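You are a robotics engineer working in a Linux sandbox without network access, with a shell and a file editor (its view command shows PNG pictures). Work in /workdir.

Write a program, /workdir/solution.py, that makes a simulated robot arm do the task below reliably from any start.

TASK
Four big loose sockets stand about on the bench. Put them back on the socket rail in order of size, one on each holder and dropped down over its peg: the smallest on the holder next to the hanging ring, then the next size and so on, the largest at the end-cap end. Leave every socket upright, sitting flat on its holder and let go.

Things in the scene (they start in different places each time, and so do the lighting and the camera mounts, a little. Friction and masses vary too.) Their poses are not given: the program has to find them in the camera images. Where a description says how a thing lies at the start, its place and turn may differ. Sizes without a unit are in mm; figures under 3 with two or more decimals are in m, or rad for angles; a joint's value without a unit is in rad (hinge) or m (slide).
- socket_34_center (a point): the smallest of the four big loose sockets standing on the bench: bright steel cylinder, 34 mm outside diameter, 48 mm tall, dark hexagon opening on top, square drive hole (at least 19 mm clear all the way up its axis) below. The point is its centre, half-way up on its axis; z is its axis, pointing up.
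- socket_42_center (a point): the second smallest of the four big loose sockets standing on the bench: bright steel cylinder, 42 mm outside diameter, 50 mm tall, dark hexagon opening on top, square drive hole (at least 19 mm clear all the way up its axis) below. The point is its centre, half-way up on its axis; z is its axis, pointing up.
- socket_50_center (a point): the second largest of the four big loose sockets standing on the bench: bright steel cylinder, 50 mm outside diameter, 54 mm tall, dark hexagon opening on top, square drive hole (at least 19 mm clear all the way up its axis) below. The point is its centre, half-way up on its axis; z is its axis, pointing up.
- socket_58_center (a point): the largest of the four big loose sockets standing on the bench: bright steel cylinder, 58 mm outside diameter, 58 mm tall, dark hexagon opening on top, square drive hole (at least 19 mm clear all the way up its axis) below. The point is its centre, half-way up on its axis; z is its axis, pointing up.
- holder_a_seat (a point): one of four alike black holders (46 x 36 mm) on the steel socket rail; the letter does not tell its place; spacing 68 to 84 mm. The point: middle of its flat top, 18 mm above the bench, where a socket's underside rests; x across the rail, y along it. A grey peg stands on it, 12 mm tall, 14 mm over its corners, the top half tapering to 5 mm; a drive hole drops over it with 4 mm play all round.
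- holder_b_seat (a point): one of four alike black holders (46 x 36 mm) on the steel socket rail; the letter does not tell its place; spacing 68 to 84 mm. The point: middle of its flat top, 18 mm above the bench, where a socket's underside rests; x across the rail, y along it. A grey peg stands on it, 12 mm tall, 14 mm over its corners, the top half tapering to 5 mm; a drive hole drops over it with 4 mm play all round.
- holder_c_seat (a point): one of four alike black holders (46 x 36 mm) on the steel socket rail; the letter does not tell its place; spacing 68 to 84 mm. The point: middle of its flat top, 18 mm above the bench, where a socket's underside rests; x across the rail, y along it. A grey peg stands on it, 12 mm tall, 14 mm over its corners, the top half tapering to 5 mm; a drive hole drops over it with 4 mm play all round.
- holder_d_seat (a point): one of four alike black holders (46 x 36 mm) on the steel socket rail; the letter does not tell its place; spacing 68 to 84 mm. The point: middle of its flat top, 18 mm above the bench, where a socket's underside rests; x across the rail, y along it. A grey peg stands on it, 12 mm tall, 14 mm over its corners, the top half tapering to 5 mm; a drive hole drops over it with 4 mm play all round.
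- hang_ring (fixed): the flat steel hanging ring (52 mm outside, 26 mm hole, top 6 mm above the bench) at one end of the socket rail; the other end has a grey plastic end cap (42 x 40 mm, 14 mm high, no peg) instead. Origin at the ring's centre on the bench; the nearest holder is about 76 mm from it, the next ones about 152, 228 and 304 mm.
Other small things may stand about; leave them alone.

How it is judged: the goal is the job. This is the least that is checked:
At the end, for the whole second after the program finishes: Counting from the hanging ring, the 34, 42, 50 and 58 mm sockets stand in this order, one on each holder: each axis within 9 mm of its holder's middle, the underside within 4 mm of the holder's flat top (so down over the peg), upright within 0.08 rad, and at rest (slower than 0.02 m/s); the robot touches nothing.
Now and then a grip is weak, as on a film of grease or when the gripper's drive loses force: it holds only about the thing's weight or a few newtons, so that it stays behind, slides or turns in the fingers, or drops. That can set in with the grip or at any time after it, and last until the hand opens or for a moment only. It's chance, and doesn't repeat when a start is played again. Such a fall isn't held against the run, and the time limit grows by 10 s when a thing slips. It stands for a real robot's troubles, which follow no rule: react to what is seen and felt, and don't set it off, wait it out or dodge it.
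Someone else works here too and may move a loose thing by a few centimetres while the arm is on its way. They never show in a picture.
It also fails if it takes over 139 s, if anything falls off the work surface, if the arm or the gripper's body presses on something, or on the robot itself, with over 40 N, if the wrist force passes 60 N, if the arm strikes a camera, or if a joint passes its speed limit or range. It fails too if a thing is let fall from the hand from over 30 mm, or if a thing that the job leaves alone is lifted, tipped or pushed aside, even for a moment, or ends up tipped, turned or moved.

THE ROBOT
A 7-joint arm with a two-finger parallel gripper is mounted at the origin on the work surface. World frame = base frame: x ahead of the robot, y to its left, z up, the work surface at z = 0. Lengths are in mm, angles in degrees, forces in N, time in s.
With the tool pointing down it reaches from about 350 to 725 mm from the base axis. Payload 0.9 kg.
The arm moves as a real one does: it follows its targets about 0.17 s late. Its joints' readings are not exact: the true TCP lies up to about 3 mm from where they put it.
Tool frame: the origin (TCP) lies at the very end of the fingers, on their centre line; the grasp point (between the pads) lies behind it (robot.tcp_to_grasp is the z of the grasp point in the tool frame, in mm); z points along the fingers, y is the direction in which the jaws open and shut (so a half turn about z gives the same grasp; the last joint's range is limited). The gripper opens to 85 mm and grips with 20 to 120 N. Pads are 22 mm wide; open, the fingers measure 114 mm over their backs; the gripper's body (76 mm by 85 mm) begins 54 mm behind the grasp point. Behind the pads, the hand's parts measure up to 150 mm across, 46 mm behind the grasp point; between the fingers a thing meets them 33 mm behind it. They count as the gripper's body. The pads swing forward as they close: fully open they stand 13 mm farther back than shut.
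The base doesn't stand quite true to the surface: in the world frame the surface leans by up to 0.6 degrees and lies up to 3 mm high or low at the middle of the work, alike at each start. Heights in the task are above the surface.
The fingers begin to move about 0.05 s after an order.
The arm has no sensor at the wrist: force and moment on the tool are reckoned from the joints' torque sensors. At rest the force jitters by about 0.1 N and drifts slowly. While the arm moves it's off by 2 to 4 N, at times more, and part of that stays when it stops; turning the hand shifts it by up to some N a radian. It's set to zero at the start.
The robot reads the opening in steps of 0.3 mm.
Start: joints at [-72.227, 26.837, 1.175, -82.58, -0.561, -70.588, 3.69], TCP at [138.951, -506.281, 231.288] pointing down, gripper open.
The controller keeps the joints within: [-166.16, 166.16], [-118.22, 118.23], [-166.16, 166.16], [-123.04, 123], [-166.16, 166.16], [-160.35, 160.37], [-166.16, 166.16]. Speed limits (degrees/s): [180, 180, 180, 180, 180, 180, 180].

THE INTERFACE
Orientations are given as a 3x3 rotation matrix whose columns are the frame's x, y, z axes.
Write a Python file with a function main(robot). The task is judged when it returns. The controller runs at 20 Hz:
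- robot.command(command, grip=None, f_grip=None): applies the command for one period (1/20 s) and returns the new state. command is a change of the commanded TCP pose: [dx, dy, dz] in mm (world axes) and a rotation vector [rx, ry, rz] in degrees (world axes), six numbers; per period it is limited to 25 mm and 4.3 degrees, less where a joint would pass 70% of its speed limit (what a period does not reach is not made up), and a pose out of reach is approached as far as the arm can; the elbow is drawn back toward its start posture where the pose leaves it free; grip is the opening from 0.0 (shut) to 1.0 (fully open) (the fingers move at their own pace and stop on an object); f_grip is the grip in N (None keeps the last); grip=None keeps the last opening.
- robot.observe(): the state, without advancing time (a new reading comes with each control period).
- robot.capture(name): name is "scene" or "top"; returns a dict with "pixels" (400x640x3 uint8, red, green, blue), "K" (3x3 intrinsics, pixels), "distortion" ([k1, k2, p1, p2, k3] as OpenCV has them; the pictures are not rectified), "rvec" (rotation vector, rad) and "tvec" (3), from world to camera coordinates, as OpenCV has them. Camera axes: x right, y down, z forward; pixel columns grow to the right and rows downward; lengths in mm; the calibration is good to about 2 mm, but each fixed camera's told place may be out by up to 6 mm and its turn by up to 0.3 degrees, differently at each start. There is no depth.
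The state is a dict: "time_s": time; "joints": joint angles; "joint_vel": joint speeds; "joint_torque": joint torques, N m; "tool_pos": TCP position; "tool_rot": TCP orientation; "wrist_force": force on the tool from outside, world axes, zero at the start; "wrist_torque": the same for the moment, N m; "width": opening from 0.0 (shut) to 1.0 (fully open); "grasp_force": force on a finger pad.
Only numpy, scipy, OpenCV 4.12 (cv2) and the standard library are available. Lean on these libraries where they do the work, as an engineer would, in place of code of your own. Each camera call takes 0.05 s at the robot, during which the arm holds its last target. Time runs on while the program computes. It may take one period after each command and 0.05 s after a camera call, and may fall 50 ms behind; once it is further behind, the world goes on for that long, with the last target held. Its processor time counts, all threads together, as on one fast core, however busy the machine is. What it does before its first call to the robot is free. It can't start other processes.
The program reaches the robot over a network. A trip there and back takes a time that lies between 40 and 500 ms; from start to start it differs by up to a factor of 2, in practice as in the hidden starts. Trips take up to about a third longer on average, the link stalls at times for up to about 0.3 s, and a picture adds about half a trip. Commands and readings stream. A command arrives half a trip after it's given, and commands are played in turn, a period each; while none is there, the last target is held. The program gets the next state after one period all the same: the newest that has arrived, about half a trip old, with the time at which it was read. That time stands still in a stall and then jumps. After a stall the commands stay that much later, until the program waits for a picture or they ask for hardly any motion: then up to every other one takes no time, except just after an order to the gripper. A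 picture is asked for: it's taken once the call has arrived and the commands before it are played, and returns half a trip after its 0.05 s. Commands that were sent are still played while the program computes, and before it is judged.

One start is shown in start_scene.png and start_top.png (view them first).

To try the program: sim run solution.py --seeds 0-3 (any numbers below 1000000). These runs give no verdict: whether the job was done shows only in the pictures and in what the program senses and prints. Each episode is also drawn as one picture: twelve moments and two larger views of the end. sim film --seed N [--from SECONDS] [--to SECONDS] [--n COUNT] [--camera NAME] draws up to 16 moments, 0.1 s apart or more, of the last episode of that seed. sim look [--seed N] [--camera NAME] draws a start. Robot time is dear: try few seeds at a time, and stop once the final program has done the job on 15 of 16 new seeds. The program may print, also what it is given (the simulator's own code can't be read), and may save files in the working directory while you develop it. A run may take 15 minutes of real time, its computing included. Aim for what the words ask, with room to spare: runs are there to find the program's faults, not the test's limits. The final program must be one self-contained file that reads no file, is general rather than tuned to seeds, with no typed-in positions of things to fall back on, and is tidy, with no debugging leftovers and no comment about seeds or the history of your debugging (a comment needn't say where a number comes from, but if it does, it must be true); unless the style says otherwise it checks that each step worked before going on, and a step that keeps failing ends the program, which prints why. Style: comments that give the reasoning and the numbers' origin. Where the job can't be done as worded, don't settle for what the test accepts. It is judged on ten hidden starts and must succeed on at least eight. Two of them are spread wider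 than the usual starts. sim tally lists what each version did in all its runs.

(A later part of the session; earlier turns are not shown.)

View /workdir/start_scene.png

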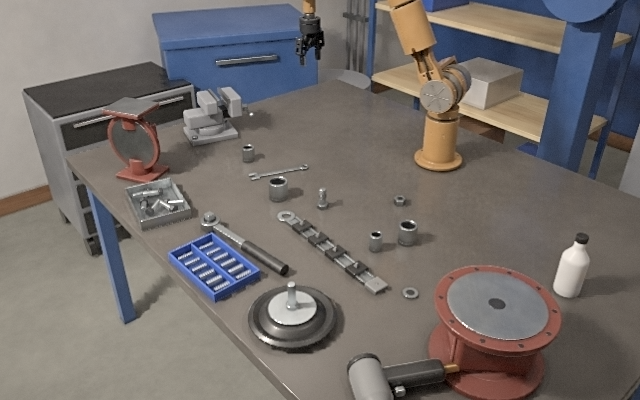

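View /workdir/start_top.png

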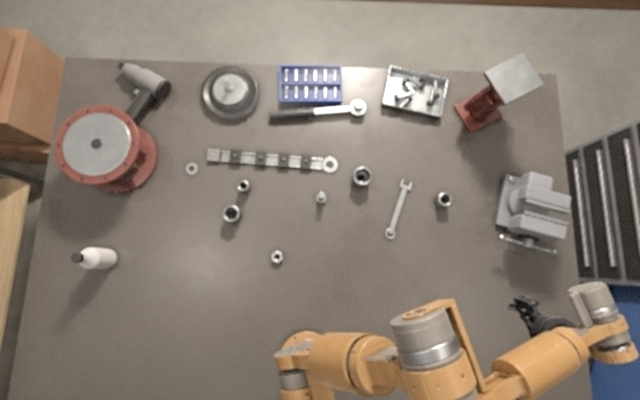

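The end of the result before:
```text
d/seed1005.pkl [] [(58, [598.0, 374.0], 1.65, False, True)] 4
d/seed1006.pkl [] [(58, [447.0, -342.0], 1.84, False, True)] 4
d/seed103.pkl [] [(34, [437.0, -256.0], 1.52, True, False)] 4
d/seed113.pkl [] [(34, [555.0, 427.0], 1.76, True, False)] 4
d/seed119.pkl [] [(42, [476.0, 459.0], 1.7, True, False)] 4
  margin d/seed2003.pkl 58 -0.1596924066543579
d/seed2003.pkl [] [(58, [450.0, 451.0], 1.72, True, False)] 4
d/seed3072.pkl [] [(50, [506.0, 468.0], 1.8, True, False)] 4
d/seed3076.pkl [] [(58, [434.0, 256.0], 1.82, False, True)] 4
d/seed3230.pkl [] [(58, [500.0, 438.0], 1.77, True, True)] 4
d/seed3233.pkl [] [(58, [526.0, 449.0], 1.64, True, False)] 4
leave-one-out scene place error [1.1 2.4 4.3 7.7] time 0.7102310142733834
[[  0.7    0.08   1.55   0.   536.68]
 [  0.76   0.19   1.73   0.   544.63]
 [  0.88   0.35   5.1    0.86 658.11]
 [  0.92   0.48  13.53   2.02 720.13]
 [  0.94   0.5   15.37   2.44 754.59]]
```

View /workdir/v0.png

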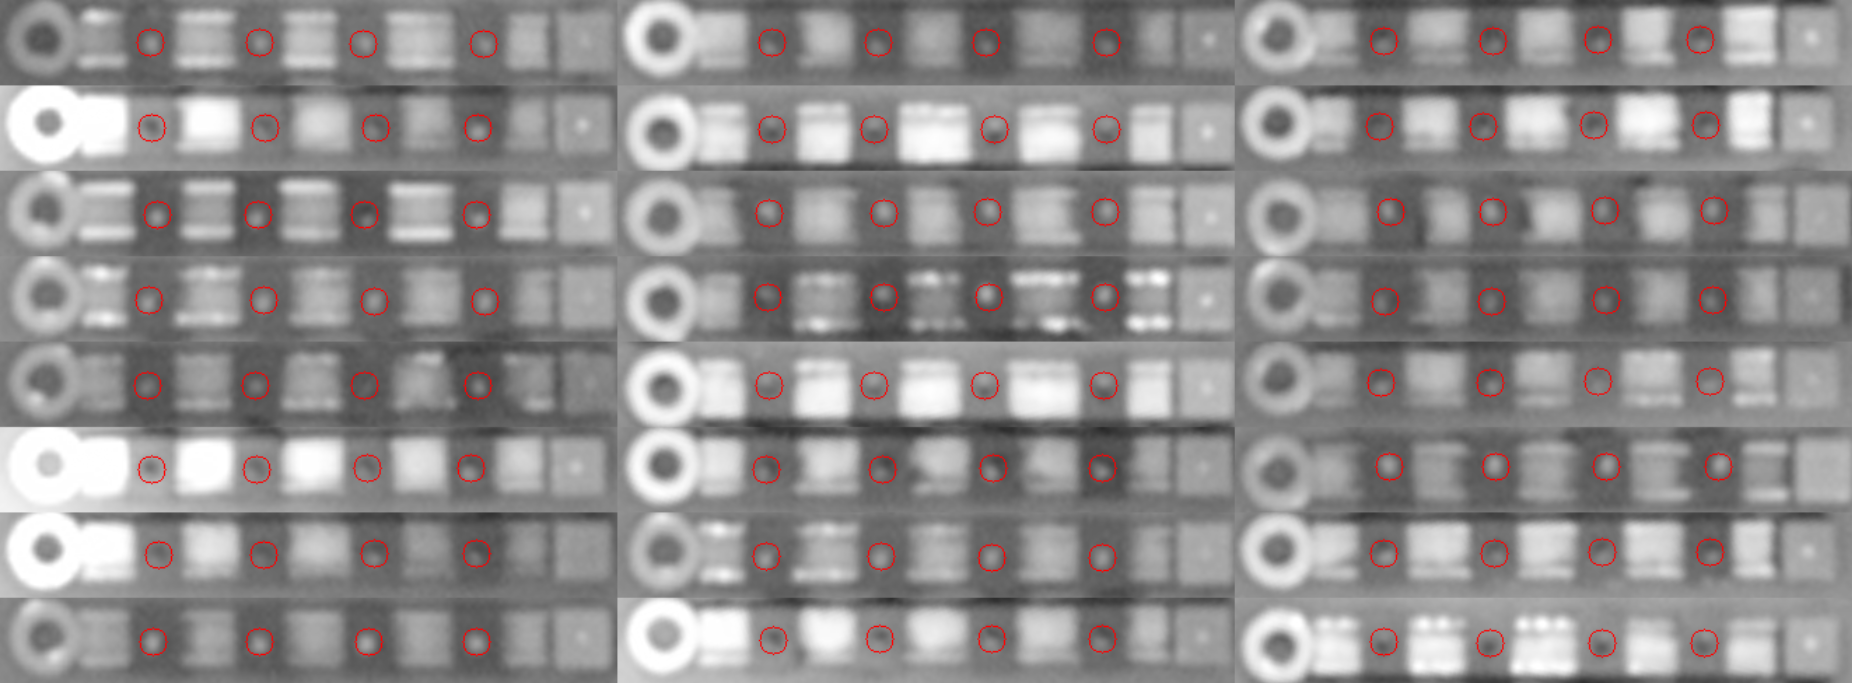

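```bash
cd /workdir && cat solution.py | sed -n 1,470p
```

```bash
cd /workdir && cat solution.py | sed -n '471,$p'
```

```text
"""Put four loose sockets on the socket rail, smallest next to the hanging ring.

The top camera gives the positions; the scene camera confirms heights and stands in
when the arm or glare hides a socket from above. The cameras' told poses can be off
by more than the pegs' 4 mm play, so the hand first centres one socket between its
jaws, which shows the top camera where the hand really was. Then, socket by socket:
look, choose the one with most room for the fingers, pick it, and lower it by touch.
Every round starts from a fresh look, so a slipped or moved socket is found again as
long as it stands upright. A toppled socket is not stood up: the program says so.

Lengths are in mm, angles in rad, forces in N. Places on the bench are kept as the
top camera sees them; Job.offset turns them into places for the hand.
"""
from dataclasses import dataclass
from functools import cached_property

import cv2
import numpy as np
from scipy import ndimage, optimize, stats
from scipy.spatial.transform import Rotation

cv2.setNumThreads(1)  # processor time of all threads counts, so more gain nothing

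# From the task's description.
HEIGHT = {34: 48.0, 42: 50.0, 50: 54.0, 58: 58.0}  # socket diameter: height
SEAT = 18.0          # holder top above the bench
PEG = 12.0           # peg above the holder top
PITCH = 76.0         # mean holder spacing, counted from the ring
MAX_OPENING = 85.0
FINGER = 14.5        # finger thickness: (114 - 85) / 2
PERIOD = 0.05

# Measured in the pictures.
RAIL_LENGTH = 380.0  # ring centre to end cap centre
RIM_INSET = 2.7      # the bright line of a socket's rim lies this far inside its edge

# The searched part of the bench: all the arm can reach in front of it.
AREA_CENTRE = np.array([490.0, 0.0])
AREA_HALF = np.array([290.0, 600.0])
REACH = (300.0, 760.0)  # the told 350 to 725 mm, with some slack

TRAVEL_Z = 125.0     # a held socket's underside then passes about 20 mm over a seated one
PARK = (450.0, np.radians(62), 230.0)  # radius, bearing, height: out of both views
CARRY_SPEED = 250.0  # mm/s; slow, so that a socket which slips out tends to land upright
GRIP_FORCE = 30.0    # about four times the heaviest socket's weight as the arm feels it
TOUCH = 8.0          # twice the force estimate's error in motion
TRIES = 5            # per socket, and for the calibration


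class Failure(Exception):
    """The job can't go on; the message says why."""


def unit(angle):
    return np.array([np.cos(angle), np.sin(angle)])


def perp(v):
    return np.array([-v[1], v[0]])


def dist(a, b=0.0):
    return float(np.linalg.norm(np.subtract(a, b)))


def bearing(p):
    return float(np.arctan2(p[1], p[0]))


# ------------------------------------------------------------------ pictures

def grid(half, step):
    """Coordinates (u, v) of the cells of a plan view, zero in the middle."""
    n = np.round(np.broadcast_to(half, 2) / step).astype(int)
    return np.mgrid[-n[0]:n[0] + 1, -n[1]:n[1] + 1] * float(step)


def soft(x, blur=2.0):
    """A step at x = 0, blurred about as the cameras blur an edge."""
    return 0.5 + 0.5 * np.tanh(x / blur)


def peak(score, step):
    """Place (from the middle) and value of a map's maximum."""
    i = np.unravel_index(np.argmax(score), score.shape)
    return (np.array(i) - np.array(score.shape) // 2) * step, float(score[i])


class View:
    """One picture, resampled on demand as a plan view of a level plane."""

    def __init__(self, shot, shift=None):
        self.pixels = np.ascontiguousarray(shot["pixels"])
        self.grey = cv2.cvtColor(self.pixels.astype(np.float32), cv2.COLOR_RGB2GRAY)
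        self.K = np.asarray(shot["K"], float)
        self.distortion = np.asarray(shot["distortion"], float)
        self.R = cv2.Rodrigues(np.asarray(shot["rvec"], float))[0]
        self.t = np.asarray(shot["tvec"], float).ravel()
        # [1, x, y] @ shift is added to every place this view reports.
        self.shift = np.zeros((3, 2)) if shift is None else shift
        # The median over 41 pixels (over 100 mm) is the bench without the things on it.
        bench = cv2.medianBlur(self.pixels, 41).astype(np.float32) + 5
        ratio = np.log((self.pixels + np.float32(5)) / bench)
        self.contrast = ratio.mean(2)
        # Highlights are cut off: one glint on a rim would outweigh the rest of it.
        self.matte = np.minimum(self.grey, 1.3 * cv2.cvtColor(bench - 5, cv2.COLOR_RGB2GRAY))
        # The bench is grey and so are shadows; brass and paint are not. Small things
        # show by their tint against the bench, those too big for the median by saturation.
        tint = cv2.blur(ratio[..., 0] - ratio[..., 2], (3, 3))
        saturation = cv2.cvtColor(cv2.blur(self.pixels, (3, 3)), cv2.COLOR_RGB2HSV)[..., 1]
        self.coloured = ((abs(tint) > 0.13) | (saturation > 90)) & (self.grey > 40)

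    def plan(self, centre, z, half, step, axis=(1.0, 0.0), image=None):
        """The plane at height z around centre; rows count along axis."""
        a = np.asarray(axis, float)
        b = perp(a)
        n = np.round(np.broadcast_to(half, 2) / step).astype(int)
        corner = centre - np.r_[1, centre] @ self.shift - step * (n[0] * a + n[1] * b)
        to_camera = np.column_stack([self.R[:, :2] @ b * step, self.R[:, :2] @ a * step,
                                     self.R @ np.r_[corner, z] + self.t])
        x, y = cv2.initUndistortRectifyMap(
            self.K, self.distortion, np.linalg.inv(to_camera), np.eye(3),
            (2 * n[1] + 1, 2 * n[0] + 1), cv2.CV_32FC1)
        source = self.grey if image is None else image.astype(np.float32)
        return cv2.remap(source, x, y, cv2.INTER_CUBIC, borderMode=cv2.BORDER_REPLICATE)

    def scores(self, centre, z, template, reach, step, axis=(1.0, 0.0), image=None):
        """Correlation with a template at every place within reach of centre.

        Where the template is NaN the picture is ignored.
        """
        half = np.array(template.shape) // 2 * step + reach
        mask = np.isfinite(template)
        score = cv2.matchTemplate(self.plan(centre, z, half, step, axis, image),
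                                  np.nan_to_num(template).astype(np.float32), cv2.TM_CCOEFF_NORMED,
                                  mask=None if mask.all() else mask.astype(np.float32))
        return np.where(abs(score) <= 1.001, score, 0)  # undefined on a blank patch

    @cached_property
    def screened(self):
        """The pixels taken up by big painted things, which may hide a socket."""
        pixels = cv2.blur(self.pixels, (3, 3)) + np.float32(10)
        redness = np.log(pixels[..., 0] / pixels[..., 1])
        painted = (abs(redness - np.median(redness)) > 0.15).astype(np.uint8)
        screened = np.zeros_like(painted)
        for outline in cv2.findContours(painted, cv2.RETR_EXTERNAL, cv2.CHAIN_APPROX_SIMPLE)[0]:
            hull = cv2.convexHull(outline)  # takes in unpainted parts such as a lid
            if cv2.contourArea(hull) > 2000:  # pixels; several times a socket's
                cv2.fillConvexPoly(screened, hull, 1)
        return screened

    def locate(self, centre, z, template, reach, step=0.5, axis=(1.0, 0.0), image=None):
        """Best place for a template near centre, and the correlation there."""
        d, score = peak(self.scores(centre, z, template, reach, step, axis, image), step)
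        return centre + d[0] * np.asarray(axis) + d[1] * perp(axis), score


# ------------------------------------------------------------------ the rail

def ring_shape(u, v):
    return soft(6.5 - abs(np.hypot(u, v) - 19.5))  # radii 13 to 26


def cap_shape(u, v):
    return soft(20 - abs(u), 1.5) * soft(21 - abs(v))


def rail_shape(u, v):
    """Bright ring, steel and cap, dark holders; u counts from the ring."""
    steel = soft(18 - abs(v)) * soft(u - 20) * soft(RAIL_LENGTH - 20 - u)
    shape = np.max([steel, ring_shape(u, v), cap_shape(u - RAIL_LENGTH, v)], axis=0)
    for k in range(1, 5):
        holder = soft(18 - abs(u - PITCH * k), 5) * soft(23 - abs(v))
        shape = shape * (1 - holder) - 0.7 * holder
    return shape


def edge(profile, expect, sign):
    """Place and steepness of the rise (sign 1) or fall (-1) within 6 mm of expect.

    The profile has 0.5 mm steps and its zero in the middle. The steepness is relative
    to the step's height.
    """
    x = (np.arange(len(profile)) - len(profile) // 2) * 0.5
    slope = sign * ndimage.gaussian_filter1d(profile, 2.0, order=1)
    i = np.argmax(np.where(abs(x - expect) <= 6, slope, -np.inf))
    if slope[i] <= 0:
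        return expect, 0.0
    weight = np.clip(slope - 0.6 * slope[i], 0, None) * (abs(x - x[i]) < 4)
    return weight @ x / weight.sum(), slope[i] / np.ptp(profile[abs(x - expect) < 14])


@dataclass
class Rail:
    ring: np.ndarray
    axis: np.ndarray  # unit vector from the ring to the end cap
    holders: dict     # socket diameter: middle of its holder

    def distance(self, x, y):
        """Distance of points from the rail's centre line."""
        dx, dy = x - self.ring[0], y - self.ring[1]
        along = np.clip(dx * self.axis[0] + dy * self.axis[1], 0, RAIL_LENGTH)
        return np.hypot(dx - along * self.axis[0], dy - along * self.axis[1])


def find_rail(top):
    # The whole rail at every turn; its unlike ends tell which way it points.
    u, v = grid((228, 32), 4.0)
    template = rail_shape(u + RAIL_LENGTH / 2, v).astype(np.float32)
    best, ring, axis = -1.0, None, None
    for angle in np.radians(np.arange(0, 180, 2.5)):
        a = unit(angle)
        plan = top.plan(AREA_CENTRE, 12, (540, 400), 4.0, a, top.contrast)
        for sign in (1, -1):
            d, score = peak(cv2.matchTemplate(plan, template[::sign].copy(),
                                              cv2.TM_CCOEFF_NORMED), 4.0)
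            if score > best:
                best, axis = score, sign * a
                ring = AREA_CENTRE + d[0] * a + d[1] * perp(a) - axis * RAIL_LENGTH / 2
    if best < 0.55:  # a rail in plain view scores about 0.8
        raise Failure("no socket rail in the top picture")
    cap, _ = top.locate(ring + RAIL_LENGTH * axis, 14, cap_shape(*grid((25, 27), 0.5)),
                        14, axis=axis)
    ring, _ = top.locate(ring, 6, ring_shape(*grid(30, 0.5)), 12)
    axis = (cap - ring) / dist(cap, ring)

    # Along the rail: each holder is a dark band in the steel.
    band = soft(abs(grid((28, 15), 0.5)[0]) - 18)
    middles, widths, sharper = [], [], []
    for k in range(1, 5):
        p, _ = top.locate(ring + PITCH * k * axis, 15, band, np.array([14, 0]), axis=axis)
        profile = top.plan(p, 14, (34, 14), 0.5, axis).mean(1)
        (near, near_slope), (far, far_slope) = edge(profile, -19, -1), edge(profile, 19, 1)
        middles.append((p - ring) @ axis + (near + far) / 2)
        widths.append(far - near)
        sharper.append(near_slope - far_slope)
    # A band without shadow measures 35 mm. Any excess is the holder's shadow, which
    # lies on the side with the softer edge, the same side for all four.
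    shadow_side = np.tanh(np.mean(sharper) / 0.005)
    along = np.array(middles) - shadow_side * np.clip(np.array(widths) - 35, 0, 10) / 2

    # Across the rail: a robust line through ring, cap and the steel between the holders.
    ends = np.r_[12, along, RAIL_LENGTH - 8]
    stations, across = [0.0, RAIL_LENGTH], [0.0, 0.0]
    for station in (ends[1:] + ends[:-1]) / 2:
        profile = top.plan(ring + station * axis, 9, (9, 34), 0.5, axis).mean(0)
        stations.append(station)
        across.append((edge(profile, -19, 1)[0] + edge(profile, 19, -1)[0]) / 2)
    slope, start = stats.theilslopes(across, stations, method="joint")[:2]
    return Rail(ring, axis, {size: ring + s * axis + (start + slope * s) * perp(axis)
                             for size, s in zip(HEIGHT, along)})


def align_scene(scene, rail):
    """The shift that makes the scene camera agree with the top one at the rail's ends."""
    score = (scene.scores(rail.ring, 6, ring_shape(*grid(30, 1)), 42, 1, rail.axis)
             + scene.scores(rail.ring + RAIL_LENGTH * rail.axis, 14,
                            cap_shape(*grid((25, 27), 1)), 42, 1, rail.axis))
    d, _ = peak(score, 1)
    return np.array([-(d[0] * rail.axis + d[1] * perp(rail.axis)), (0, 0), (0, 0)])


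def refine_alignment(rail, sockets):
    """What to add to that shift so that the cameras agree all over the bench.

    The mismatch grows by up to 2 mm in 100 mm, and a sighting is good to about 1 mm.
    The last two rows keep the slopes small where the sockets don't determine them.
    """
    twice = [s for s in sockets if s.from_above and s.scene_place is not None]
    middle = rail.ring + rail.axis * RAIL_LENGTH / 2
    rows = [np.r_[1, s.place] for s in twice] + [0.5 * np.r_[1, middle], (0, 60, 0), (0, 0, 60)]
    errors = [s.place - s.scene_place for s in twice] + [(0, 0)] * 3
    return np.linalg.lstsq(np.array(rows), np.array(errors), rcond=None)[0]


# ------------------------------------------------------------------ the sockets

@dataclass
class Socket:
    size: int
    place: np.ndarray
    base: float              # height of what it stands on
    scene_place: np.ndarray  # where the scene camera sees it; None if hidden from it
    from_above: bool         # False if place comes from the scene camera instead
    score: float

    @property
    def top(self):
        return self.base + HEIGHT[self.size]

    @property
    def grip_z(self):
        """Fingertips half-way up: above the centre of mass, and over low things."""
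        return self.base + HEIGHT[self.size] / 2 + 1


def mouth_template(size, step, darkness):
    """Bright rim round a dark opening: good for telling a socket from other things."""
    r = np.hypot(*grid(size / 2 + 6, step))
    rim = np.exp(-0.5 * ((r - size / 2 + RIM_INSET) / 3.2) ** 2)
    shape, window = rim - darkness * soft(size / 2 - 7 - r, 2.5), soft(size / 2 + 6 - r, 1)
    return (shape - np.average(shape, weights=window)) * window


def top_template(size, step):
    # From above, the wider the opening, the more of its lit floor shows.
    return mouth_template(size, step, np.interp(size, (34, 58), (1.9, 0.5)))


def side_template(size, step):
    # From the side only the dark inner wall shows.
    return mouth_template(size, step, 1.5)


def rim_template(size, step):
    """The rim alone: good for place and size, as parallax and glare alter the inside."""
    x = np.hypot(*grid(size / 2 + 6, step)) - size / 2 + RIM_INSET
    return np.where(abs(x) < 7.5, np.exp(-0.5 * (x / 2.8) ** 2), np.nan)


def find_top(top, size, guess, z, reach):
    """Where the top camera sees a socket near guess, and how well as a mouth and a rim."""
    mouth, rim = (top.scores(guess, z, template(size, 1), reach, 1, image=top.matte)
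                  for template in (top_template, rim_template))
    coarse, _ = peak(mouth + rim, 1)
    cell = coarse + reach
    fine, rim_score = peak(ndimage.map_coordinates(rim, grid(1.5, 0.25) + cell[:, None, None],
                                                   mode="nearest"), 0.25)
    return guess + coarse + fine, float(mouth[tuple(cell)]), rim_score


def find_mouth(scene, size, place, z, reach):
    """Where the scene camera sees a socket's opening near place, and how well."""
    place, score = scene.locate(place, z, side_template(size, 1), reach, 1, image=scene.matte)
    # Correlation ignores contrast, so any dark spot would do. Against its surroundings
    # a socket's rim measures over 1.1 and its inside under 0.55.
    plan, r = scene.plan(place, z, 40, 1), np.hypot(*grid(40, 1))
    around = np.median(plan[abs(r - size / 2 - 7) < 2])
    rim = np.percentile(plan[abs(r - size / 2 + RIM_INSET) < 1.5], 80)
    inside = np.median(plan[r < size / 2 - 9])
    return place, score if rim > 1.09 * around and inside < 0.63 * around else 0.0


def measure_socket(top, scene, size, guess, base):
    """Test for an upright socket of this size near guess; None if there is none.

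    In plain view a socket scores about 0.8 as a mouth, 0.65 as a rim and 0.85 from the
    side. One poor view is forgiven if the other is good.
    """
    z = base + HEIGHT[size]
    place, mouth, rim = find_top(top, size, guess, z, 12)
    # Only a thing of the right height shows at the same place in both plan views.
    # Before the alignment is refined they differ by up to 10 mm far from the rail.
    scene_place, side = find_mouth(scene, size, place, z, 11)
    apart = dist(place, scene_place)
    if side > 0.55 and apart < 10 and mouth > 0.55 and mouth + rim > 0.97:
        return Socket(size, place, base, scene_place, True, mouth + rim + side - 0.05 * apart)

    # Glare on its shiny floor can spoil the view from above, but not from the side.
    scene_place, side = find_mouth(scene, size, guess, z, 11)
    if side > 0.72:
        _, faint_mouth, faint_rim = find_top(top, size, scene_place, z, 4)
        if faint_mouth + faint_rim > 0.6:
            return Socket(size, scene_place, base, scene_place, False,
                          faint_mouth + faint_rim + side)

    # Unseen from the side, it must either stand behind something or be unmistakable from
    # above. A washer's hole is over 0.55 as bright as the bench, and a nut scores about
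    # 0.6 as the smallest socket's mouth.
    hidden = scene.plan(place, z, size / 2, 2, image=scene.screened).mean() > 0.2
    plan, r = top.plan(place, z, 40, 2), np.hypot(*grid(40, 2))
    dark = plan[r < size / 2 - 5].min() < 0.47 * np.median(plan[r > size / 2 + 6])
    plain = dark and mouth > (0.68 if size == min(HEIGHT) else 0.6)
    if rim > 0.42 and (plain or hidden and mouth > 0.4):
        return Socket(size, place, base, None, True, mouth + rim + (0.6 if hidden else 0.3))
    return None


def find_seated(top, scene, rail, size, felt):
    """The socket of this size if it sits down over its own peg, else None.

    felt: the hand felt it go down there, which stands in for a poor scene view.
    """
    socket = measure_socket(top, scene, size, rail.holders[size], SEAT)
    # Over the peg it can't be more than about 6 mm off; 1.5 mm more for the measuring.
    if socket is None or dist(socket.place, rail.holders[size]) > 7.5:
        return None
    # Perched on the peg, it shows some 17 mm along the scene camera's line of sight.
    seen, score = find_mouth(scene, size, socket.place, socket.top, 22)
    down = dist(seen, socket.place) < 9 if score > 0.55 else felt
    return socket if down else None


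def candidates(top, scene, sizes, taken):
    """Places worth testing, likeliest first, away from those in the growing list taken."""
    u, v = grid(AREA_HALF, 2)
    x, y = u + AREA_CENTRE[0], v + AREA_CENTRE[1]
    in_reach = (np.hypot(x, y) > REACH[0]) & (np.hypot(x, y) < REACH[1])
    for view, template, least in ((top, top_template, 0.55), (scene, side_template, 0.65),
                                  (top, rim_template, 0.42)):
        score = in_reach * np.max([view.scores(AREA_CENTRE, HEIGHT[size], template(size, 2),
                                               AREA_HALF, 2, image=view.matte)
                                   for size in sizes], axis=0)
        if template is rim_template:  # weak evidence, of use only behind something
            hidden = scene.plan(AREA_CENTRE, HEIGHT[sizes[-1]], AREA_HALF, 2, image=scene.screened)
            score *= ndimage.maximum_filter(hidden, 15) > 0.5
        for _ in range(12):  # the sockets and the few things that look like one
            d, value = peak(score, 2)
            if value < least:
                break
            p = AREA_CENTRE + d
            score[np.hypot(x - p[0], y - p[1]) < 30] = 0
            if all(dist(p, other) > 28 for other in taken):
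                yield p


def find_sockets(top, scene, rail, seated):
    """The upright sockets that are not seated, by size. Some may be missing."""
    sizes = [size for size in HEIGHT if size not in seated]
    if not sizes:
        return {}
    taken = [rail.ring] + [s.place for s in seated.values()]
    options, found = [], {}  # options: one row a candidate, one column a size
    for p in candidates(top, scene, sizes, taken):
        base = SEAT if rail.distance(*p) < 22 else 0.0
        row = [measure_socket(top, scene, size, p, base) for size in sizes]
        if not any(row):
            continue
        taken.append(p)
        options.append(row)
        # There is one socket of each size, so take the best overall match.
        gain = [[socket.score if socket else 0.0 for socket in row] for row in options]
        pairs = zip(*optimize.linear_sum_assignment(gain, maximize=True))
        found = {sizes[j]: options[i][j] for i, j in pairs if options[i][j]}
        if sum(socket.score > 2.0 for socket in found.values()) == len(sizes):
            break  # all clear in both views; searching on would only cost time
    return found


# ------------------------------------------------------------------ room for the fingers

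YAWS = np.radians(np.arange(0, 180, 5))  # jaw directions; half a turn gives the same grasp


class Bench:
    """What one pair of pictures shows."""

    def __init__(self, top, scene, rail, placed):
        self.top, self.scene, self.rail = top, scene, rail
        found = {size: find_seated(top, scene, rail, size, size in placed) for size in HEIGHT}
        self.seated = {size: socket for size, socket in found.items() if socket}
        self.loose = find_sockets(top, scene, rail, self.seated)
        self.sockets = [*self.seated.values(), *self.loose.values()]

        # Other things, known only by their outlines. What is merely darker than the
        # bench is mostly shadow. The scene mask is grown to cover the cameras' mismatch.
        self.bright = (top.contrast > 0.13) | top.coloured
        self.dark = top.contrast < -0.3
        self.side = ndimage.binary_dilation((abs(scene.contrast) > 0.15) | scene.coloured,
                                            iterations=3)

    def gaps(self, centre, z, mover):
        """Map (2 mm cells) of the distance to anything but mover that reaches height z."""
        u, v = grid(120, 2)
        x, y = u + centre[0], v + centre[1]
        eye = -self.top.R.T @ self.top.t
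        gap = np.full(x.shape, 100.0)

        def outline(height):
            """The points at a height that the top camera sees in line with this plane."""
```

```text
            k = (eye[2] - height) / (eye[2] - z)
            return eye[0] + k * (x - eye[0]), eye[1] + k * (y - eye[1])

        known = self.rail.distance(*outline(10)) < 32
        for s in self.sockets:
            for height in np.linspace(s.base, s.top, 4):
                sx, sy = outline(height)
                known |= np.hypot(sx - s.place[0], sy - s.place[1]) < s.size / 2 + 6
            if s is not mover and s.top > z - 5:
                gap = np.minimum(gap, np.hypot(x - s.place[0], y - s.place[1]) - s.size / 2)
        if z < SEAT + PEG + 5:
            for p in self.rail.holders.values():
                if dist(p, centre) > 20:
                    gap = np.minimum(gap, np.hypot(x - p[0], y - p[1]) - 7)

        bright, dark = ((self.top.plan(centre, z, 120, 2, image=mask) > 0.5) & ~known
                        for mask in (self.bright, self.dark))
        # A thing reaches z only if both cameras see it in line with that point. Other
        # marks are probably flat or shadow, and are avoided only where that is free.
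        tall = bright & (self.scene.plan(centre, z, 120, 2, image=self.side) > 0.5)
        marks = [(tall, 0.0), (bright, 10.0), (dark, 16.0)]
        if z > 100:  # only bulky things are this tall; slivers are chance alignments
            marks = [(ndimage.binary_opening(tall, iterations=3), 0.0)]
        for mask, allowance in marks:
            if mask.any():
                gap = np.minimum(gap, ndimage.distance_transform_edt(~mask, 2) + allowance)
        return gap - ndimage.distance_transform_edt(marks[0][0], 2)  # negative inside

    def room(self, socket, centre, tip_z, opening):
        """Least gap round the open fingers for each of YAWS, the socket being at centre."""
        room = np.full(len(YAWS), np.inf)
        # The pads; the links behind them, 18 mm farther out on each side; and the same
        # links as they pass a tall thing on the way down.
        for z, extra, half_width in ((tip_z + 4, 0, 12), (tip_z + 50, 18, 16), (150, 18, 16)):
            gap = self.gaps(centre, z, socket)
            out = np.linspace(socket.size / 2, opening / 2 + FINGER + extra, 9)
            a, b = (m.ravel() for m in np.meshgrid(np.r_[out, -out],
                                                   np.linspace(-half_width, half_width, 7)))
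            cos, sin = unit(YAWS)[..., None]
            cells = np.array([a * cos - b * sin, a * sin + b * cos]) / 2 + len(gap) // 2
            room = np.minimum(room, ndimage.map_coordinates(gap, cells, order=1).min(1))
        return room


def best_yaw(room, enough):
    """Index of the jaw direction to use: enough room, in the middle of the free sector."""
    capped = np.minimum(room, enough)
    return int(np.argmax(capped + 0.2 * ndimage.gaussian_filter1d(capped, 3, mode="wrap")))


# ------------------------------------------------------------------ the arm

class Arm:
    """Keeps the commanded pose (fingers down, jaws along yaw) and moves it."""

    def __init__(self, robot):
        self.robot = robot
        self.state = robot.observe()
        self.pos = np.array(self.state["tool_pos"], float)
        self.rot = np.array(self.state["tool_rot"], float)
        self.yaw = bearing(self.rot[:, 1])
        # With the fingers down, last joint = bearing - yaw + this constant.
        self.wrist_zero = np.radians(self.state["joints"][6]) - bearing(self.pos) + self.yaw

    @property
    def actual(self):
        return np.array(self.state["tool_pos"], float)

    @property
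    def force(self):
        return np.array(self.state["wrist_force"], float)

    @property
    def width(self):
        return self.state["width"] * MAX_OPENING

    def step(self, pos=None, yaw=None, opening=None):
        pos = self.pos if pos is None else np.array(pos, float)
        yaw = self.yaw if yaw is None else yaw
        jaws, down = np.r_[unit(yaw), 0], np.array([0, 0, -1.0])
        rot = np.column_stack([np.cross(jaws, down), jaws, down])
        turn = Rotation.from_matrix(rot @ self.rot.T).as_rotvec(degrees=True)
        grip = None if opening is None else opening / MAX_OPENING
        self.state = self.robot.command(np.r_[pos - self.pos, turn], grip=grip, f_grip=GRIP_FORCE)
        self.pos, self.yaw, self.rot = pos, yaw, rot

    def grasp_yaw(self, place, yaw):
        """Of the yaws that give this grasp, the nearest that keeps the last joint in range."""
        options = yaw + np.pi * np.arange(-4, 5)
        allowed = abs(bearing(place) - options + self.wrist_zero) < np.radians(140)
        return min(options[allowed], key=lambda option: abs(option - self.yaw))

    def move(self, place, z, yaw=None, speed=480.0):
        """A smooth move that swings round the base, so it never cuts in too close.

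        Speed and turn rate (1.3 rad/s) stay under the controller's 25 mm and 4.3 degrees
        a period, or it would drop part of the move. Acceleration is kept to 1 m/s2.
        """
        start = np.array([dist(self.pos[:2]), bearing(self.pos), self.pos[2], self.yaw])
        change = np.array([dist(place), bearing(place), z,
                           self.yaw if yaw is None else yaw]) - start
        length = dist([change[0], change[1] * max(start[0], dist(place)), change[2]])
        duration = max(np.pi / 2 * max(length / speed, abs(change[3]) / 1.3),
                       np.pi * np.sqrt(length / 2000), PERIOD)
        steps = int(np.ceil(duration / PERIOD))
        for i in range(1, steps + 1):
            q = start + change * (1 - np.cos(np.pi * i / steps)) / 2
            self.step(np.r_[q[0] * unit(q[1]), q[2]], q[3])

    def rise(self, z):
        self.move(self.pos[:2], z, speed=250.0)

    def arrived(self, within):
        turn = Rotation.from_matrix(self.rot.T @ self.state["tool_rot"]).magnitude()
        return dist(self.actual, self.pos) < within and np.degrees(turn) < within

    def settle(self, within=1.5):
        """Wait until the readings, which come late, show the arm at its target.

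        within is the tolerance, in mm for the place and in degrees for the turn.
        """
        for _ in range(2):
            close = 0
            for _ in range(30):
                self.step()
                close = close + 1 if self.arrived(within) else 0
                if close == 3:
                    return
            if self.arrived(max(within, 2.5)):  # joint friction can leave 2 mm
                return
            # Part of a move was dropped: count on from where the arm is.
            target, self.pos = self.pos, self.actual
            self.rot = np.array(self.state["tool_rot"], float)
            self.move(target[:2], target[2], speed=50.0)
        raise Failure(f"the arm does not reach {self.pos.round()}")

    def set_jaws(self, opening):
        """Order an opening, wait until the fingers stand still, and return their width."""
        self.step(opening=opening)
        start, widths, times = self.width, [], []
        for _ in range(50):
            self.step()
            if not times or self.state["time_s"] > times[-1]:  # a stalled link repeats itself
                times.append(self.state["time_s"])
                widths.append(self.width)
            began = abs(self.width - start) > 1 or len(widths) > 16
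            if began and len(widths) >= 4 and np.ptp(widths[-4:]) < 0.5:
                break
        return self.width

    def lower(self, floor, holding=None):
        """Feel the way down to floor; True if something stops the hand before that.

        The arm yields about 1 mm to 6 N. As readings come late, the target is never put
        more than 5 mm under the last one, which bounds the force whatever the link does.
        With a socket (holding: its size) the hand also gives way sideways, so the peg's
        taper steers it.
        """
        rest = self.force
        stuck, level = 0, self.actual[2]
        for _ in range(240):
            push = self.force - rest
            pos = self.pos.copy()
            if push[2] > (TOUCH / 2 if stuck else TOUCH):
                pos[2] = max(self.actual[2] - 2.5, floor)  # ease off to about 15 N
                stuck += 1
            else:
                pos[2] = min(pos[2], max(pos[2] - 16 * PERIOD, self.actual[2] - 5, floor))
                stuck = 0
            if self.actual[2] < level - 0.7:  # still sinking
                stuck, level = min(stuck, 1), self.actual[2]
            # The estimate is up to 3 N off, and pressing down adds a quarter sideways.
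            side = dist(push[:2]) - 3.0 - 0.25 * max(push[2], 0)
            if holding and side > 0:
                pos[:2] += push[:2] / dist(push[:2]) * min(0.08 * side, 0.3)
            self.step(pos)
            if stuck and not holding or stuck > 8 and side <= 0 or stuck > 25:
                return True
            if not stuck and self.pos[2] <= floor and self.actual[2] < floor + 1.5:
                return False
            if holding and not self.holds(holding):
                return False
        return True

    def holds(self, size):
        # Under load the width reads 0 to 2.5 mm short, and the sizes differ by 8 mm.
        return abs(self.width + 1 - size) < 3.5

    def park(self, next_bearing):
        """Swing clear of the cameras' view, on the side that is the shorter detour."""
        radius, swing, z = PARK
        swing = np.copysign(swing, bearing(self.pos) + next_bearing)
        self.move(radius * unit(swing), z, self.yaw + swing - bearing(self.pos))
        self.settle(within=15)


# ------------------------------------------------------------------ the job

class Job:
    def __init__(self, robot):
        self.robot = robot
        self.arm = Arm(robot)
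        self.offset = np.zeros(2)  # hand place minus top camera place
        self.doubted = None        # place of the socket last missed from above
        self.placed = set()        # sizes that were felt to go down over their pegs
        top, scene = View(robot.capture("top")), View(robot.capture("scene"))
        self.rail = find_rail(top)
        scene.shift = align_scene(scene, self.rail)
        scene.shift += refine_alignment(self.rail, Bench(top, scene, self.rail, ()).sockets)
        self.scene_shift = scene.shift
        self.bench = Bench(top, scene, self.rail, self.placed)

    def scene(self):
        return View(self.robot.capture("scene"), self.scene_shift)

    def look(self):
        to_do = [s.place for s in self.bench.loose.values() if s.size not in self.placed]
        self.arm.park(bearing(np.mean(to_do, axis=0)) if to_do else 0.0)
        self.bench = Bench(View(self.robot.capture("top")), self.scene(), self.rail, self.placed)

    def hover(self, socket, yaw, opening):
        """Go above a socket; False if it has been moved since the last look."""
        arm, place = self.arm, socket.place + self.offset
        arm.step(opening=opening)
        arm.move(place, TRAVEL_Z, arm.grasp_yaw(place, yaw))
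        arm.settle(within=5)
        # If a second look found it where it was missed, the hand was merely in the way.
        confirmed = self.doubted is not None and dist(self.doubted, socket.place) < 3
        if socket.scene_place is None or confirmed:
            return True
        seen, score = find_mouth(self.scene(), socket.size, socket.scene_place, socket.top, 10)
        if score > 0.5 and dist(seen, socket.scene_place) < 4:
            return True
        print(f"socket {socket.size} is not where it was; looking again")
        self.doubted = socket.place
        return False

    def close_on(self, socket, opening):
        """Go down round a socket and grip it; on failure let go and come up again."""
        arm = self.arm
        # Fast to just over the rim (open pads stand back, adding margin), then by touch.
        arm.move(arm.pos[:2], socket.top + 3, speed=200.0)
        arm.settle()
        if arm.lower(socket.grip_z):
            print(f"the fingers met something on the way down to socket {socket.size}")
        else:
            width = arm.set_jaws(0.0)
            if arm.holds(socket.size):
                return True
            print(f"the jaws closed to {width:.1f} mm on socket {socket.size}")
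            arm.set_jaws(opening)
        arm.rise(TRAVEL_Z)
        return False

    def calibrate(self):
        """Find the offset: push a socket to a known hand place, then look at it.

        Closing the jaws centres the socket along their direction only, so they are closed
        twice, in two directions. Returns False if it has to be tried again.
        """
        arm, options = self.arm, []
        middle = np.mean(list(self.rail.holders.values()), axis=0)
        for socket in self.bench.loose.values():
            opening = min(socket.size + 32, MAX_OPENING)  # wide: the offset is still unknown
            room = np.minimum(self.bench.room(socket, socket.place, socket.grip_z, opening), 20)
            # Best near the rail, where the offset is needed, and well seen from above.
            # The smallest socket tips most easily; the largest leaves the jaws least room.
            merit = (-dist(socket.place, middle) / 80 - 2 * (socket.size in (34, 58))
                     - 20 * (not socket.from_above))
            for apart in range(12, 25, 3):  # 60 to 120 degrees
                both = np.minimum(room, np.roll(room, -apart))
                i = best_yaw(both, 20)
                options.append((merit + both[i] - abs(apart - 18) / 3, socket, opening,
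                                (YAWS[i], YAWS[(i + apart) % len(YAWS)])))
        _, socket, opening, yaws = max(options, key=lambda option: option[0])

        hands, ok = [], self.hover(socket, yaws[0], opening)
        for yaw in yaws:
            if ok:
                arm.move(arm.pos[:2], arm.pos[2], arm.grasp_yaw(arm.pos, yaw))
                ok = self.close_on(socket, opening)
            if ok:
                hands.append(arm.actual[:2])
                arm.set_jaws(opening)
                arm.rise(TRAVEL_Z if len(hands) == 2 else 90.0)  # 90: over its neighbours
        self.look()
        after = self.bench.loose.get(socket.size)
        if not ok or after is None:
            return False
        # Split the socket's shift into the two pushes. After each push it lay on the
        # hand's centre line, which gives the offset along that direction.
        jaws = np.array([unit(yaw) for yaw in yaws])
        pushes = np.linalg.solve(jaws.T, after.place - socket.place)
        places = np.array([socket.place + pushes[0] * jaws[0], after.place])
        offset = np.linalg.solve(jaws, (jaws * (np.array(hands) - places)).sum(1))
        if dist(offset) > 18:  # more than the told errors add up to: it was moved meanwhile
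            print(f"the camera offset {offset.round(1)} is not believable")
            return False
        self.offset = offset
        print(f"camera offset {offset.round(1)} mm")
        return True

    def choose(self):
        """The socket with most room at both ends, with its opening and two jaw directions."""
        options = []
        across = abs(unit(YAWS).T @ self.rail.axis)
        for socket in self.bench.loose.values():
            holder = self.rail.holders[socket.size]
            # A socket that stands in the way on the rail has to go first.
            body = min((dist(s.place, holder) - (s.size + socket.size) / 2
                        for s in self.bench.loose.values() if s is not socket), default=99)
            release = self.bench.room(socket, holder, socket.grip_z - socket.base + SEAT,
                                      socket.size + 10)
            j = best_yaw(np.minimum(release, 18) - 3 * across, 18)
            for play in (18, 11):  # a narrower opening only where the room is short
                pick = self.bench.room(socket, socket.place, socket.grip_z, socket.size + play)
                # With the same direction at both ends, errors along the pads cancel.
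                i = best_yaw(np.minimum(pick, 18) - 2 * abs(np.sin(YAWS - YAWS[j])), 18)
                if pick[i] > 6:
                    break
            # Among equals, first those by the rail, which seated sockets would hem in.
            merit = min(pick[i], release[j], body, 9) - self.rail.distance(*socket.place) / 500
            options.append((merit, socket, socket.size + play, YAWS[i], YAWS[j]))
        return max(options, key=lambda option: option[0])[1:]

    def seat(self, size, seat_z):
        """Lower the held socket over the peg; False if it can't be got down.

        seat_z is the hand's height with the socket on the holder.
        """
        arm, centre = self.arm, self.arm.pos[:2]
        # The taper catches about 8 mm of error; a ring of tries at 7 mm covers 14 mm.
        shifts = [np.zeros(2)] + [7 * unit(k * np.pi / 3) for k in (0, 3, 1, 4, 2, 5)]
        for attempt, shift in enumerate(shifts):
            if attempt:
                arm.move(centre + shift, arm.pos[2], speed=30.0)
                arm.settle()
            arm.lower(seat_z - 7, size)
            if not arm.holds(size):
                return False
            # The bench's lean makes seat_z uncertain by about 5 mm; the peg is 12 mm tall.
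            if arm.actual[2] < seat_z + 7:
                return True
            print(f"socket {size} stops {arm.actual[2] - seat_z:.0f} mm high")
            arm.move(arm.pos[:2], arm.actual[2] + 2, speed=30.0)
            arm.settle()
            if attempt == 0 and self.round_peg():
                # It is down after all, and had only slid lower in the fingers.
                arm.lower(seat_z - 7, size)
                return True
        return False

    def round_peg(self):
        """Feel sideways and come back: True if the peg is inside the held socket.

        12 mm is more than the hole's whole play. As in Arm.lower, the target stays within
        5 mm of the reading.
        """
        arm, start, rest = self.arm, self.arm.pos, self.arm.force
        caught = False
        for _ in range(50):
            caught = dist((arm.force - rest)[:2]) > 6
            if caught or dist(arm.actual[:2], start[:2]) > 11:
                break
            go = dist(arm.pos, start) < 12 and dist(arm.pos, arm.actual) < 4.4
            arm.step(arm.pos + go * 0.6 * np.r_[unit(arm.yaw), 0])
        arm.move(start[:2], start[2], speed=30.0)
        arm.settle()
        return caught

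    def let_go(self, size):
        arm = self.arm
        arm.move(arm.pos[:2], max(arm.pos[2], arm.actual[2] - 1))  # take the pressure off
        arm.set_jaws(size + 10)

    def put_back(self, size, picked, yaw):
        """Stand the held socket where it was picked up."""
        arm = self.arm
        arm.rise(TRAVEL_Z)
        arm.move(picked[:2], TRAVEL_Z, yaw, speed=CARRY_SPEED)
        arm.move(picked[:2], picked[2] + 22, speed=150.0)  # it may hang that much lower
        arm.settle()
        arm.lower(picked[2] - 3, size)
        self.let_go(size)

    def carry(self, size, seat_z, yaw):
        """Take the lifted socket to its holder and seat it; False if that fails."""
        arm, place = self.arm, self.rail.holders[size] + self.offset
        arm.move(place, TRAVEL_Z, arm.grasp_yaw(place, yaw), speed=CARRY_SPEED)
        arm.settle(within=5)
        if not arm.holds(size):
            return False
        arm.move(place, seat_z + PEG + 8, speed=150.0)
        arm.settle()
        return arm.holds(size) and self.seat(size, seat_z)

    def transfer(self, socket, opening, pick_yaw, place_yaw):
        """One try at taking a socket to its holder. The next look tells how it went."""
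        arm, size = self.arm, socket.size
        self.placed.discard(size)
        if not (self.hover(socket, pick_yaw, opening) and self.close_on(socket, opening)):
            return
        picked, pick_yaw = arm.actual, arm.yaw
        arm.rise(TRAVEL_Z)
        arm.settle(within=8)
        # A grip that has lost its force is not trusted over the rail, where a fall
        # would topple the socket.
        firm = arm.holds(size) and arm.state["grasp_force"] > GRIP_FORCE / 2
        if firm and self.carry(size, picked[2] - socket.base + SEAT, place_yaw):
            self.let_go(size)
            self.placed.add(size)
        elif arm.holds(size):
            why = "does not go over its peg" if firm else "is held too weakly"
            print(f"socket {size} {why}; putting it back")
            self.put_back(size, picked, pick_yaw)
        else:
            print(f"socket {size} slipped out of the fingers")
        arm.rise(TRAVEL_Z)

    def require_loose(self):
        """Make sure there is a socket to work on, looking again if need be."""
        for _ in range(2):
            if not self.bench.loose and len(self.bench.seated) < len(HEIGHT):
                self.look()
        missing = [size for size in HEIGHT if size not in self.bench.seated]
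        if missing and not self.bench.loose:
            raise Failure(f"no upright socket of size {missing} in reach")

    def run(self):
        for _ in range(TRIES):
            self.require_loose()
            if not self.bench.loose or self.calibrate():
                break
        else:
            raise Failure("the camera offset could not be measured")
        tries = dict.fromkeys(HEIGHT, 0)
        while True:
            self.require_loose()
            if len(self.bench.seated) == len(HEIGHT):
                return
            socket, *grasp = self.choose()
            tries[socket.size] += 1
            if tries[socket.size] > TRIES:
                raise Failure(f"socket {socket.size} is not seated after {TRIES} tries")
            self.transfer(socket, *grasp)
            self.look()
            seated = ", ".join(f"{size} ({dist(s.place, self.rail.holders[size]):.1f} mm off)"
                               for size, s in self.bench.seated.items())
            print(f"{self.arm.state['time_s']:.0f} s, seated: {seated or 'none'}")


def main(robot):
    try:
        Job(robot).run()
        print("done: all four sockets are seen seated in order")
    except Failure as failure:
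        print(f"stopped: {failure}")
```

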